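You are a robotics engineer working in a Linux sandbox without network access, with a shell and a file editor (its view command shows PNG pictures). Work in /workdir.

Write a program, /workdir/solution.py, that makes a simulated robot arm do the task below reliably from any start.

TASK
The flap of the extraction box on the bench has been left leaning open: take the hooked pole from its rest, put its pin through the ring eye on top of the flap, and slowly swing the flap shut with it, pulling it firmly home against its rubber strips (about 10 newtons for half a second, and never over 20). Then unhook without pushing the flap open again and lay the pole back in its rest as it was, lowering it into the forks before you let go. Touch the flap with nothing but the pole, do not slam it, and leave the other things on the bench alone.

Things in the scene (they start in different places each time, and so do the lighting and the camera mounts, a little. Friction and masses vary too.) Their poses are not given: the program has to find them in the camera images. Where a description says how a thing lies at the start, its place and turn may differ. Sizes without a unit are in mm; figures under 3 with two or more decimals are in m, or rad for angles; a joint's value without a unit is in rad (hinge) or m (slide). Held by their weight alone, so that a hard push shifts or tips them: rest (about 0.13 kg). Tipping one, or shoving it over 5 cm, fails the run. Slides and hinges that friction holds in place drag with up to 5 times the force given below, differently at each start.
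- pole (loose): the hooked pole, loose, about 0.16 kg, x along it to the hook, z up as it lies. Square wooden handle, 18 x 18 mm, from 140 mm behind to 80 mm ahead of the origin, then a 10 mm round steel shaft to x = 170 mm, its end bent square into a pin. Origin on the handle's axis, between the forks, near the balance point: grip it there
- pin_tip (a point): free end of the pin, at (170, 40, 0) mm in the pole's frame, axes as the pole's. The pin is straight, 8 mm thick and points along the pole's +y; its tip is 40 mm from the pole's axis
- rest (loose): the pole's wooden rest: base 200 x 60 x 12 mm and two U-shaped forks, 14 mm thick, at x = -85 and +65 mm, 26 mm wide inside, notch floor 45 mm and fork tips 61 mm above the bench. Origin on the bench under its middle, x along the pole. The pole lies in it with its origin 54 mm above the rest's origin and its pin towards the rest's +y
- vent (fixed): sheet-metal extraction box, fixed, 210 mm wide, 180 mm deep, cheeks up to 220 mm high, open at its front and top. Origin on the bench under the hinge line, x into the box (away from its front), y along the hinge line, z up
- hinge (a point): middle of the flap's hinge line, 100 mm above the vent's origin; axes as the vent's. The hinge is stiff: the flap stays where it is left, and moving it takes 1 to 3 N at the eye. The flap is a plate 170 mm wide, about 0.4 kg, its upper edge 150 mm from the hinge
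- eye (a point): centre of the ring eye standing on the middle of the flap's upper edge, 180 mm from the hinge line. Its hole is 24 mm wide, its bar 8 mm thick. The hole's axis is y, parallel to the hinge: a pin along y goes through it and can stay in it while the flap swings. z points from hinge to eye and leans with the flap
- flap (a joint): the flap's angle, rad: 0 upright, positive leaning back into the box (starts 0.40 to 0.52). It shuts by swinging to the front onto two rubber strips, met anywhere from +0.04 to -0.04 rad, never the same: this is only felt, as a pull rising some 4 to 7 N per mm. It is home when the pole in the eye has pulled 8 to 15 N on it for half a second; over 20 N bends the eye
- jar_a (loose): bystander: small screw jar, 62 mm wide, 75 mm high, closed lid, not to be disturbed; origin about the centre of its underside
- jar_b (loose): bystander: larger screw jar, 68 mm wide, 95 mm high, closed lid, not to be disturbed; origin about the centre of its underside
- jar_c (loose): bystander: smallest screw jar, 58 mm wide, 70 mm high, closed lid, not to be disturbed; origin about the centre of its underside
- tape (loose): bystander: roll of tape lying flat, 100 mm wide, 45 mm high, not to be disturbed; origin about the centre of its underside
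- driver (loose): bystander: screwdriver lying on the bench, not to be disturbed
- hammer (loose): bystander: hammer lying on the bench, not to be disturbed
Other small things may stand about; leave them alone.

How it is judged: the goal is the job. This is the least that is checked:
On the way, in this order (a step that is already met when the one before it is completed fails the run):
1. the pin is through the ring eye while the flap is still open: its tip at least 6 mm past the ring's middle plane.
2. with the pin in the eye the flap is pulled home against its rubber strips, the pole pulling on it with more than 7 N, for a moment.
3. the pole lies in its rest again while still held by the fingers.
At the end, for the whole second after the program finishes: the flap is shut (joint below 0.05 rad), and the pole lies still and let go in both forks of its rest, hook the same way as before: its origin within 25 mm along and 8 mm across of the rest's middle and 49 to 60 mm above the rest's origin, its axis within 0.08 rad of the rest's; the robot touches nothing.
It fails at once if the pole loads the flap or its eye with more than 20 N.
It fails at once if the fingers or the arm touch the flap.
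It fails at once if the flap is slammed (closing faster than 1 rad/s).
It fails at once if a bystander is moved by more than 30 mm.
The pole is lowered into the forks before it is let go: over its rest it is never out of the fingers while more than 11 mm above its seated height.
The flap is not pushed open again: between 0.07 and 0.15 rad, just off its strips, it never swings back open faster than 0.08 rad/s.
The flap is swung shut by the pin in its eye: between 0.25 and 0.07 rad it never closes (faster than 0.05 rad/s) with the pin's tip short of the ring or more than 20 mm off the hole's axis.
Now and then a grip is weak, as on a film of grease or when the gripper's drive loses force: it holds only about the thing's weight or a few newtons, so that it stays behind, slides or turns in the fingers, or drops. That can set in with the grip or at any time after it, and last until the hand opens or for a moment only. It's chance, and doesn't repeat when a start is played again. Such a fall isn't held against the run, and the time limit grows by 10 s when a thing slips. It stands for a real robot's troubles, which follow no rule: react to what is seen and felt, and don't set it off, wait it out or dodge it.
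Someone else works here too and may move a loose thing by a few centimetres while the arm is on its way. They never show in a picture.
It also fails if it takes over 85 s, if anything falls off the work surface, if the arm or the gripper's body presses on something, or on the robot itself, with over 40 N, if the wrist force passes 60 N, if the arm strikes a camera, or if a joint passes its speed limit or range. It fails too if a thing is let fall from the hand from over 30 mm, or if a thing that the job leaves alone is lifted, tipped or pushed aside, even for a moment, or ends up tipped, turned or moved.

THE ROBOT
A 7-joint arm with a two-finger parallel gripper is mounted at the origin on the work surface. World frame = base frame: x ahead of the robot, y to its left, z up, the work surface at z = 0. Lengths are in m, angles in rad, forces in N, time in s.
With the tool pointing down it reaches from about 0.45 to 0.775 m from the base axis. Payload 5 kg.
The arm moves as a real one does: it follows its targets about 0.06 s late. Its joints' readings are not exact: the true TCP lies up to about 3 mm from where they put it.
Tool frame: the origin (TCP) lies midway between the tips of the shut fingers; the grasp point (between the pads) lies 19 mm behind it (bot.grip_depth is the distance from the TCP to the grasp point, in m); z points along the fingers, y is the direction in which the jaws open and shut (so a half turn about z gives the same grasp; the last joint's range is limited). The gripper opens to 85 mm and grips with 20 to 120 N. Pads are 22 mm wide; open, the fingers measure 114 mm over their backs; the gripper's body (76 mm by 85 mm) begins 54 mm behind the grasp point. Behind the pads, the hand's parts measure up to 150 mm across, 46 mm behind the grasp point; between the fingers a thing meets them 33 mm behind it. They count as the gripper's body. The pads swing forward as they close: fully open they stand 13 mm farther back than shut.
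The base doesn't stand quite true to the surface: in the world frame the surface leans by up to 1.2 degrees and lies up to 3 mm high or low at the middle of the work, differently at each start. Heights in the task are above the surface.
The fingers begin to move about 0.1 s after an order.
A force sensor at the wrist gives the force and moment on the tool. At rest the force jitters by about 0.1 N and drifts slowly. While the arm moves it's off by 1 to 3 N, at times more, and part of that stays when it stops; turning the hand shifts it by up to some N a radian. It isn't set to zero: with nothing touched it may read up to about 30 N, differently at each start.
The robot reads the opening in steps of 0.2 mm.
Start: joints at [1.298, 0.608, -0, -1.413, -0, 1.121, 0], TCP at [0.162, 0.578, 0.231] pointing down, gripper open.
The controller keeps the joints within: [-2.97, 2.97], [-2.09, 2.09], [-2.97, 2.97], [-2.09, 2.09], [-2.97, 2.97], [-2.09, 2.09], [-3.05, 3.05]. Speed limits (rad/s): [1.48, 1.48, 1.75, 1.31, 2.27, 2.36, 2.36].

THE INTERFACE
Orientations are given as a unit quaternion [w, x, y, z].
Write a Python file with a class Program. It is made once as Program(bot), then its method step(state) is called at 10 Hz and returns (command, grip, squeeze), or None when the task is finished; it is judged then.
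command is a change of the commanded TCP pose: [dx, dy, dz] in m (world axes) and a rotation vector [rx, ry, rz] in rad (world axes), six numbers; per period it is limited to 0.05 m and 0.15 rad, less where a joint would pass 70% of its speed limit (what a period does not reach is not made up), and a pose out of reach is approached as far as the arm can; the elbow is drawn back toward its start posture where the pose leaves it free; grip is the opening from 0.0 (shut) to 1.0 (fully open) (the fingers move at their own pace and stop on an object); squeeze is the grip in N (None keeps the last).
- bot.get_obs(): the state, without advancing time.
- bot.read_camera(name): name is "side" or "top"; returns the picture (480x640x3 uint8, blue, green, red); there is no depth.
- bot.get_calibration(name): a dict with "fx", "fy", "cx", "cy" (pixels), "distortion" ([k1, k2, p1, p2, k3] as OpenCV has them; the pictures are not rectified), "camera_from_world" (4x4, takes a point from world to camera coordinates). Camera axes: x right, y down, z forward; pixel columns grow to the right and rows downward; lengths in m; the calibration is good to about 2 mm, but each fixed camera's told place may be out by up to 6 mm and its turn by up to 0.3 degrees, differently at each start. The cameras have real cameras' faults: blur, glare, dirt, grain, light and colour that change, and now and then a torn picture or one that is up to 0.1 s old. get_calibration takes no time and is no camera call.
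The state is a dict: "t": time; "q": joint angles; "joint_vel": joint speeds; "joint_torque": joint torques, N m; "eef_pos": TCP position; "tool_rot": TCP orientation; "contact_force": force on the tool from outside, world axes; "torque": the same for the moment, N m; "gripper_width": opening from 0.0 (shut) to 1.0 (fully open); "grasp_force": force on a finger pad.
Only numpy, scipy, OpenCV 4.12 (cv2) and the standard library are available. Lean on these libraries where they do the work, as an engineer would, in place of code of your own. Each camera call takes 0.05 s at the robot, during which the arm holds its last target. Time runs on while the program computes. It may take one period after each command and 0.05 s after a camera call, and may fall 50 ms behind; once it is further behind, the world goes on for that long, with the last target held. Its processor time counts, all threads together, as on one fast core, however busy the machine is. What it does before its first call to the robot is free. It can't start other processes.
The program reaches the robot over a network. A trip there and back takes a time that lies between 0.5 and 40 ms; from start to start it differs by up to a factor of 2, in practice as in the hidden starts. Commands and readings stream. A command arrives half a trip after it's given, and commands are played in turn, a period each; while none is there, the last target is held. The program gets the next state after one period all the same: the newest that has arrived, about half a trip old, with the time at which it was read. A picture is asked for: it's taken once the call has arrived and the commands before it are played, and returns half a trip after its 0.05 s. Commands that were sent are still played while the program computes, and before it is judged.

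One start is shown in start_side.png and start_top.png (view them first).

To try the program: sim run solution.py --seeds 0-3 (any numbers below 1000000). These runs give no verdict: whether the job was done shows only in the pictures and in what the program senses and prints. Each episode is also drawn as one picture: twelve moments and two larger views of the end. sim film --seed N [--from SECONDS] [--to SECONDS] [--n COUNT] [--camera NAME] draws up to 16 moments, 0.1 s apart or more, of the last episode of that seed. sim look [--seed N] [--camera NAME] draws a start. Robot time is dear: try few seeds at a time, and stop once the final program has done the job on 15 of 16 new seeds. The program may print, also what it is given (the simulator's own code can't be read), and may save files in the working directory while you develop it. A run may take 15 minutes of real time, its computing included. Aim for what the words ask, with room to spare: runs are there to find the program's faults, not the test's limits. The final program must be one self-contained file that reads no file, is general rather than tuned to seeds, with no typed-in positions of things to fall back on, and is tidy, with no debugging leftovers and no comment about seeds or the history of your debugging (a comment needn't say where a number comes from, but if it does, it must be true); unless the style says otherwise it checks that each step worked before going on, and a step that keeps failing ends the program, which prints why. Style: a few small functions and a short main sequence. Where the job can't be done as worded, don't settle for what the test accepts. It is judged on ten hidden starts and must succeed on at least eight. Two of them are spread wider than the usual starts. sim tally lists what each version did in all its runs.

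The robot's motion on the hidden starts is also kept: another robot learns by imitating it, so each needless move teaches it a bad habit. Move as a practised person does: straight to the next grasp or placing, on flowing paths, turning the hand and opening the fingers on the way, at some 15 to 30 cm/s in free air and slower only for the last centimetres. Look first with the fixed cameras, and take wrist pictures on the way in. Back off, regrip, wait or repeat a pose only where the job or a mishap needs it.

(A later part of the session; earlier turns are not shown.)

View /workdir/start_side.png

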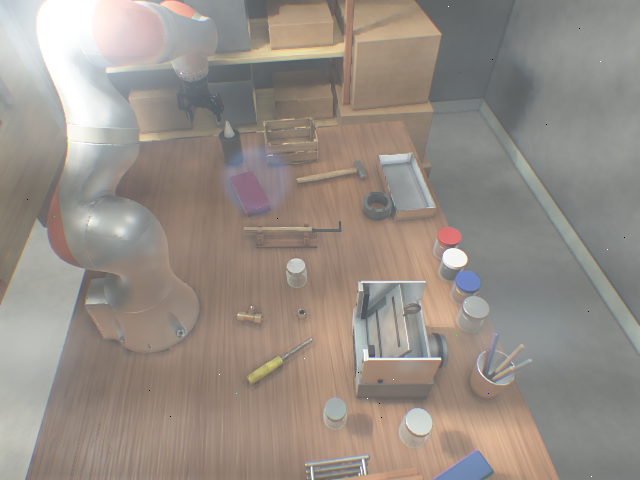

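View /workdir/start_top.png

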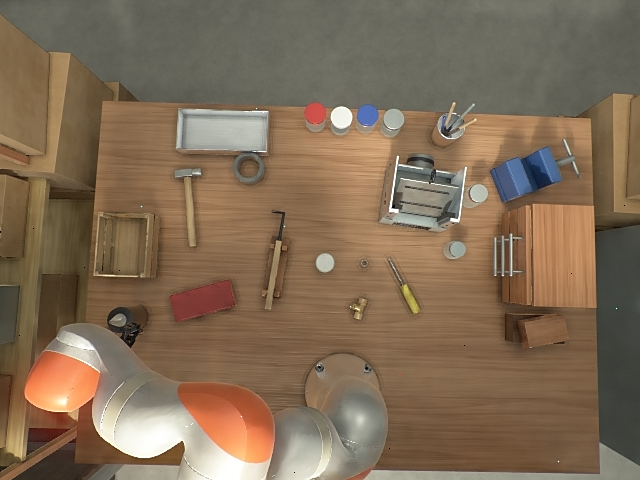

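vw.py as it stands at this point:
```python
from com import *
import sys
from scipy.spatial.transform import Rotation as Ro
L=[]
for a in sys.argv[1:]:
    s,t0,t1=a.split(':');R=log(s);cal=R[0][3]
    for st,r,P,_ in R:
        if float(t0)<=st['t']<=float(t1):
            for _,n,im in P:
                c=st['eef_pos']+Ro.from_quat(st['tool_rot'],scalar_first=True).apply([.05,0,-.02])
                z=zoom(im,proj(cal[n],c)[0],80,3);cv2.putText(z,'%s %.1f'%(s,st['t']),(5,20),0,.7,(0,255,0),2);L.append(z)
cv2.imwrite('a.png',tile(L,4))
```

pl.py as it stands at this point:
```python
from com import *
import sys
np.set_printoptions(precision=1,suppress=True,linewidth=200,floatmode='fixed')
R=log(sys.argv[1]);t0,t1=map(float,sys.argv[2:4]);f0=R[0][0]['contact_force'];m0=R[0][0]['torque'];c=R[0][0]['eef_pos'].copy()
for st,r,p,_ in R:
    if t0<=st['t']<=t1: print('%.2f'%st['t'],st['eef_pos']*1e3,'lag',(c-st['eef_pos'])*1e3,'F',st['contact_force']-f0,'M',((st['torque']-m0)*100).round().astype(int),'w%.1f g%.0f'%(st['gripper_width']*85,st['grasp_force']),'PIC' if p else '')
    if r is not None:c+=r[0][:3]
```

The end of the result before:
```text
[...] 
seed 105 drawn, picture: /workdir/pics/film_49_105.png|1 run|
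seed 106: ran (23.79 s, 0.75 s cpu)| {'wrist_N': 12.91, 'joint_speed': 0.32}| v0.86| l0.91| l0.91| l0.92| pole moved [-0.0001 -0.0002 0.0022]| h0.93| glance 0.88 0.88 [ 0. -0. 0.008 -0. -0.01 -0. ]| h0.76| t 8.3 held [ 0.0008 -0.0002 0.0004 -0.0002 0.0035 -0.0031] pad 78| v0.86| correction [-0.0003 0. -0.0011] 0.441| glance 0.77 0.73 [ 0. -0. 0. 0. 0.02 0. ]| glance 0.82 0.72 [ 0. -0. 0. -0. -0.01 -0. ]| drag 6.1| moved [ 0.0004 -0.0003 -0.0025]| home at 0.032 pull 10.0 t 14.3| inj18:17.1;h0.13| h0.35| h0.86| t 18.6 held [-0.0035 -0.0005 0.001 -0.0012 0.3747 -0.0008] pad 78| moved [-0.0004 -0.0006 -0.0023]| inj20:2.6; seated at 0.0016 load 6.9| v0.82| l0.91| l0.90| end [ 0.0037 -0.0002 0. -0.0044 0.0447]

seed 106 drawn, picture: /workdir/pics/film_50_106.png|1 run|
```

```bash
cd /workdir; python3 vw.py 103:32:32.6 103:44:47 104:16:16.3 104:21:27 105:13:26 ; python3 pl.py 103 28 33.5 | awk 'NR%2==0' | cut -c1-120;  python3 pl.py 105 22 28 | cut -c1-120;python3 pl.py 105 15 19 | awk 'NR%2==0' | cut -c1-120
```

View /workdir/a.png

```text
28.32 [289.2 -96.8 287.0] lag [1.9 0.3 0.0] F [ 0.1 -0.6 -2.1] M [-30  -5   5] w17.9 g78 
28.52 [293.3 -96.0 288.0] lag [0.6 0.1 2.7] F [ 0.6 -0.2 -2.0] M [-30  -2   6] w17.9 g78 
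28.72 [296.5 -95.5 302.7] lag [1.5 0.2 6.9] F [ 0.3  0.4 -1.7] M [-31   1   8] w17.9 g78 
28.92 [301.6 -94.7 321.7] lag [2.2 0.4 6.6] F [-0.2 -0.9 -1.9] M [-32   0   9] w17.9 g78 
29.12 [308.4 -93.5 340.0] lag [2.8 0.5 6.4] F [ 0.3 -0.0 -2.3] M [-34   0   9] w17.9 g78 
29.32 [317.0 -92.0 357.6] lag [3.4 0.6 6.1] F [-0.9  0.2 -1.7] M [-30   4   7] w17.9 g78 
29.52 [327.3 -90.2 374.2] lag [4.0 0.7 5.7] F [-0.4 -0.3 -1.3] M [-30   4   6] w17.9 g78 
29.72 [339.1 -88.1 389.7] lag [4.5 0.8 5.3] F [-0.5 -0.4 -1.0] M [-32  12   8] w17.9 g78 
29.92 [352.4 -85.7 403.9] lag [5.0 0.9 4.8] F [-0.7 -1.1 -1.2] M [-31  13   6] w17.9 g78 
30.12 [366.9 -83.1 416.8] lag [5.4 1.0 4.2] F [-0.9 -0.3 -1.9] M [-32  12   8] w17.9 g78 
30.32 [382.6 -80.3 428.1] lag [5.9 1.1 3.6] F [-2.4 -0.8  1.8] M [-47  59  10] w17.9 g78 
30.52 [382.0 -80.4 427.0] lag [-1.8 -0.3 -2.7] F [-3.3 -1.4  3.2] M [-56  75   9] w17.9 g78 
30.72 [374.3 -81.8 415.2] lag [-3.5 -0.6 -5.7] F [-2.4 -0.5  1.8] M [-45  65  10] w17.9 g78 
30.92 [364.1 -83.5 399.2] lag [-3.5 -0.6 -5.7] F [-2.2 -1.4  0.8] M [-41  57  12] w17.9 g78 
31.12 [354.0 -85.3 383.2] lag [-3.5 -0.6 -5.7] F [-2.8 -0.2  1.6] M [-39  55  13] w17.9 g78 
31.32 [343.9 -87.1 367.2] lag [-3.5 -0.6 -5.6] F [-1.2  0.2  0.0] M [-33  36  11] w17.9 g78 
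31.52 [333.9 -88.9 351.2] lag [-3.6 -0.6 -5.6] F [-0.2  0.1 -1.0] M [-30  -4   7] w17.9 g78 
31.72 [323.7 -90.7 335.2] lag [-3.6 -0.6 -5.6] F [ 0.1  0.0 -0.6] M [-28  -5   6] w17.9 g78 
31.92 [313.6 -92.5 319.2] lag [-3.6 -0.6 -5.6] F [-0.0  0.2 -1.8] M [-28 -14   6] w17.9 g78 
32.12 [303.7 -94.3 303.2] lag [-3.8 -0.6 -5.6] F [ 3.5  0.4 -1.6] M [-17 -74   4] w17.9 g78 
32.32 [295.0 -95.8 289.6] lag [-1.9 -0.3 -2.7] F [ 2.2  0.5 -2.2] M [-15 -64   1] w17.9 g78 
32.67 [293.6 -97.2 286.9] lag [ 0.3 -2.8 -0.0] F [ 2.3  1.6 -2.0] M [ -3 -62   7] w17.9 g78 
32.87 [ 295.9 -110.1  286.9] lag [ 0.9 -5.7 -0.0] F [ 1.4  0.9 -2.3] M [-13 -38   6] w17.9 g78 
33.07 [ 298.6 -125.9  286.8] lag [ 1.0 -5.6  0.0] F [ 0.3 -0.3 -1.0] M [-33  -6   7] w17.9 g78 
33.27 [ 300.2 -135.4  287.9] lag [ 0.2 -0.1  2.9] F [-0.5  0.1 -1.7] M [-33   8   7] w17.7 g78 
33.47 [ 300.3 -135.4  308.1] lag [ 0.1 -0.0 13.5] F [-0.6  1.0 -2.1] M [-31   4   9] w17.7 g78 
22.04 [455.2 -93.9 240.6] lag [ 0.0 -1.8  0.0] F [ 0.6  0.6 -1.9] M [-21   2  19] w16.7 g78 
22.14 [455.1 -96.7 240.6] lag [ 0.1 -2.4  0.1] F [ 1.0 -0.7 -1.5] M [-30   3  21] w16.7 g78 
22.24 [ 455.2 -100.5  240.6] lag [ 0.1 -3.5  0.1] F [ 1.1 -0.5 -1.4] M [-28   2  21] w16.7 g78 
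22.34 [ 455.2 -105.4  240.6] lag [ 0.1 -3.5  0.1] F [ 0.0 -0.7 -1.8] M [-29   2  20] w16.7 g78 
22.44 [ 455.2 -109.9  240.6] lag [ 0.1 -2.4  0.1] F [ 0.2 -0.7 -1.7] M [-31   1  21] w16.7 g78 
22.54 [ 455.2 -112.3  240.6] lag [0.1 0.1 0.1] F [ 0.5 -0.6 -1.6] M [-35   2  22] w16.7 g78 PIC
22.80 [ 455.3 -111.4  240.5] lag [ 0.1  2.2 -0.1] F [ 0.3 -0.1 -1.6] M [-35   1  22] w16.7 g78 
22.90 [ 455.4 -107.9  240.3] lag [ 0.2  3.2 -0.1] F [-0.2 -0.3 -1.4] M [-33   0  19] w16.7 g78 
23.00 [ 455.6 -103.5  240.1] lag [ 0.1  3.0 -0.0] F [ 0.4 -0.6 -2.0] M [-29   2  19] w16.7 g78 
23.10 [455.7 -99.4 240.0] lag [0.1 2.8 0.0] F [ 0.6 -0.4 -2.1] M [-29   3  20] w16.7 g78 
23.20 [455.7 -95.5 240.0] lag [0.1 2.6 0.1] F [ 1.0 -0.6 -2.3] M [-28   4  20] w16.7 g78 
23.30 [455.7 -91.8 240.0] lag [0.0 2.6 0.1] F [ 0.4 -0.6 -1.3] M [-30   1  20] w16.7 g78 
23.40 [455.7 -88.1 240.0] lag [0.1 2.6 0.1] F [ 0.6 -0.9 -1.4] M [-30   2  20] w16.7 g78 
23.50 [455.7 -84.3 240.0] lag [0.1 2.6 0.1] F [-0.0 -1.3 -1.8] M [-28   2  18] w16.7 g78 
23.60 [455.7 -80.6 240.0] lag [0.1 2.6 0.1] F [ 0.0 -0.6 -2.2] M [-29   1  20] w16.7 g78 
23.70 [455.6 -77.2 240.0] lag [0.1 1.9 0.1] F [ 0.1 -1.0 -1.8] M [-28   2  19] w16.7 g78 
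23.80 [455.3 -75.3 240.2] lag [-0.6 -0.0  0.5] F [ 0.5 -0.5 -1.9] M [-26   0  19] w16.7 g78 
23.90 [454.1 -75.3 241.0] lag [-1.3 -0.0  0.9] F [ 0.5 -0.8 -1.8] M [-29  -5  17] w16.7 g78 
24.00 [452.5 -75.3 242.4] lag [-2.6  0.0  1.1] F [ 9.3 -0.4 -3.5] M [ -26 -175   19] w16.7 g78 
24.10 [449.4 -75.3 244.2] lag [-3.2  0.0  1.3] F [ 9.3 -0.7 -2.9] M [ -27 -189   21] w16.7 g78 
24.20 [445.8 -75.4 246.2] lag [-3.3  0.0  1.2] F [ 9.5 -0.1 -1.9] M [ -26 -196   21] w16.7 g78 
24.30 [442.2 -75.4 248.1] lag [-3.3  0.0  1.1] F [ 9.8 -0.4 -2.2] M [ -26 -204   21] w16.7 g78 
24.40 [438.5 -75.4 250.0] lag [-3.4  0.0  1.1] F [ 9.8 -0.7 -1.4] M [ -25 -210   19] w16.7 g78 
24.50 [434.8 -75.4 251.7] lag [-3.4  0.0  1.0] F [ 9.6 -0.9 -1.3] M [ -23 -213   19] w16.7 g78 
24.60 [431.1 -75.4 253.4] lag [-3.5  0.0  0.9] F [ 9.5 -0.8 -0.8] M [ -24 -219   21] w16.7 g78 
24.70 [427.3 -75.4 254.9] lag [-3.5  0.0  0.9] F [ 9.2 -0.3 -0.4] M [ -24 -225   24] w16.7 g78 PIC
24.88 [423.4 -75.5 256.4] lag [-3.5  0.1  0.8] F [10.2 -0.6 -1.2] M [ -25 -230   20] w16.7 g78 
24.98 [419.6 -75.5 257.8] lag [-3.5  0.1  0.8] F [ 9.1 -0.9  0.1] M [ -24 -226   19] w16.7 g78 
25.08 [415.8 -75.5 259.1] lag [-3.6  0.0  0.7] F [ 9.1 -0.4 -0.1] M [ -24 -213   22] w16.7 g78 
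25.18 [411.8 -75.5 260.3] lag [-3.5  0.1  0.6] F [ 7.9 -0.9 -0.6] M [ -25 -208   21] w16.7 g78 
25.28 [407.9 -75.5 261.4] lag [-3.5  0.1  0.6] F [ 8.0 -0.8 -0.0] M [ -24 -210   22] w16.7 g78 
25.38 [404.0 -75.6 262.5] lag [-3.5  0.1  0.5] F [ 7.4 -0.6  0.1] M [ -30 -210   18] w16.7 g78 
25.48 [400.0 -75.6 263.5] lag [-3.5  0.1  0.5] F [ 7.5 -0.3 -1.1] M [ -27 -197   17] w16.7 g78 
25.58 [396.0 -75.6 264.3] lag [-3.5  0.1  0.4] F [ 7.7 -0.5 -0.5] M [ -29 -194   17] w16.7 g78 
25.68 [392.1 -75.6 265.1] lag [-3.5  0.0  0.3] F [ 7.8 -0.6 -0.5] M [ -23 -193   21] w16.7 g78 
25.78 [388.1 -75.6 265.7] lag [-3.4  0.1  0.2] F [ 7.8 -0.4 -0.3] M [ -21 -190   23] w16.7 g78 
25.88 [385.5 -75.7 266.3] lag [-3.5  0.2 -0.1] F [29.8 -0.3 -7.3] M [ -18 -618   20] w16.7 g78 
15.19 [464.7 216.4 227.0] lag [ -0.3  -0.1 -19.6] F [1.1 0.0 1.2] M [-30  13  14] w46.7 g0 
15.39 [464.6 216.4 171.7] lag [ -0.2  -0.1 -19.5] F [0.5 0.1 0.5] M [-32  13  14] w46.7 g0 
15.59 [464.5 216.4 116.8] lag [ -0.1  -0.1 -18.6] F [ 1.5 -0.6  0.3] M [-32  11  16] w46.7 g0 
15.79 [464.2 216.2  75.5] lag [ 0.2  0.1 -7.5] F [-0.4 -1.6 -0.7] M [-30  15  14] w46.7 g0 
16.34 [464.5 216.4  62.0] lag [-0.1 -0.1 -2.5] F [ 0.4 -0.1  0.6] M [-28  13  15] w46.7 g0 
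16.54 [464.2 216.1  47.9] lag [-0.2 -0.1 -6.7] F [0.1 0.5 0.3] M [-30  12  15] w46.7 g0 
16.74 [463.8 215.8  29.8] lag [ 0.0 -0.0 -4.7] F [ 0.6  0.4 -0.5] M [-32  16  17] w46.7 g0 
16.94 [463.7 215.8  21.6] lag [ 0.1  0.0 -0.9] F [ 0.2 -0.2  0.2] M [-30  12  14] w46.7 g0 
17.14 [463.8 215.8  19.7] lag [ 0.0  0.0 -0.5] F [ 0.2 -0.7  0.1] M [-29  12  15] w46.7 g0 
17.34 [463.8 215.8  18.3] lag [-0.0  0.0 -0.5] F [ 0.5 -0.4  0.1] M [-29  14  15] w46.7 g0 
17.54 [463.8 215.8  17.8] lag [0.0 0.0 0.0] F [ 0.3 -0.3  0.1] M [-31  12  15] w37.2 g0 
17.74 [463.9 215.8  17.9] lag [-0.1 -0.0 -0.1] F [-0.2 -0.4  4.3] M [-29  15   2] w16.7 g78 PIC
18.10 [463.5 215.8  24.2] lag [0.3 0.1 6.4] F [ 0.6 -0.7 -3.1] M [-35  27  13] w16.7 g78 
18.30 [463.6 215.7  44.8] lag [0.1 0.1 9.9] F [-0.3 -0.3 -2.5] M [-35  25  16] w16.7 g78 PIC
18.58 [463.5 215.7  80.8] lag [ 0.2  0.1 18.4] F [ 0.4 -1.1 -2.9] M [-35  26  15] w16.7 g78 
18.78 [463.9 215.9 134.9] lag [-0.1 -0.1 19.8] F [-0.6  0.4 -0.2] M [-34  23  15] w16.7 g78 
18.98 [463.9 215.9 190.3] lag [-0.1 -0.1 19.4] F [-0.3 -0.4 -1.8] M [-34  23  14] w16.7 g78
```

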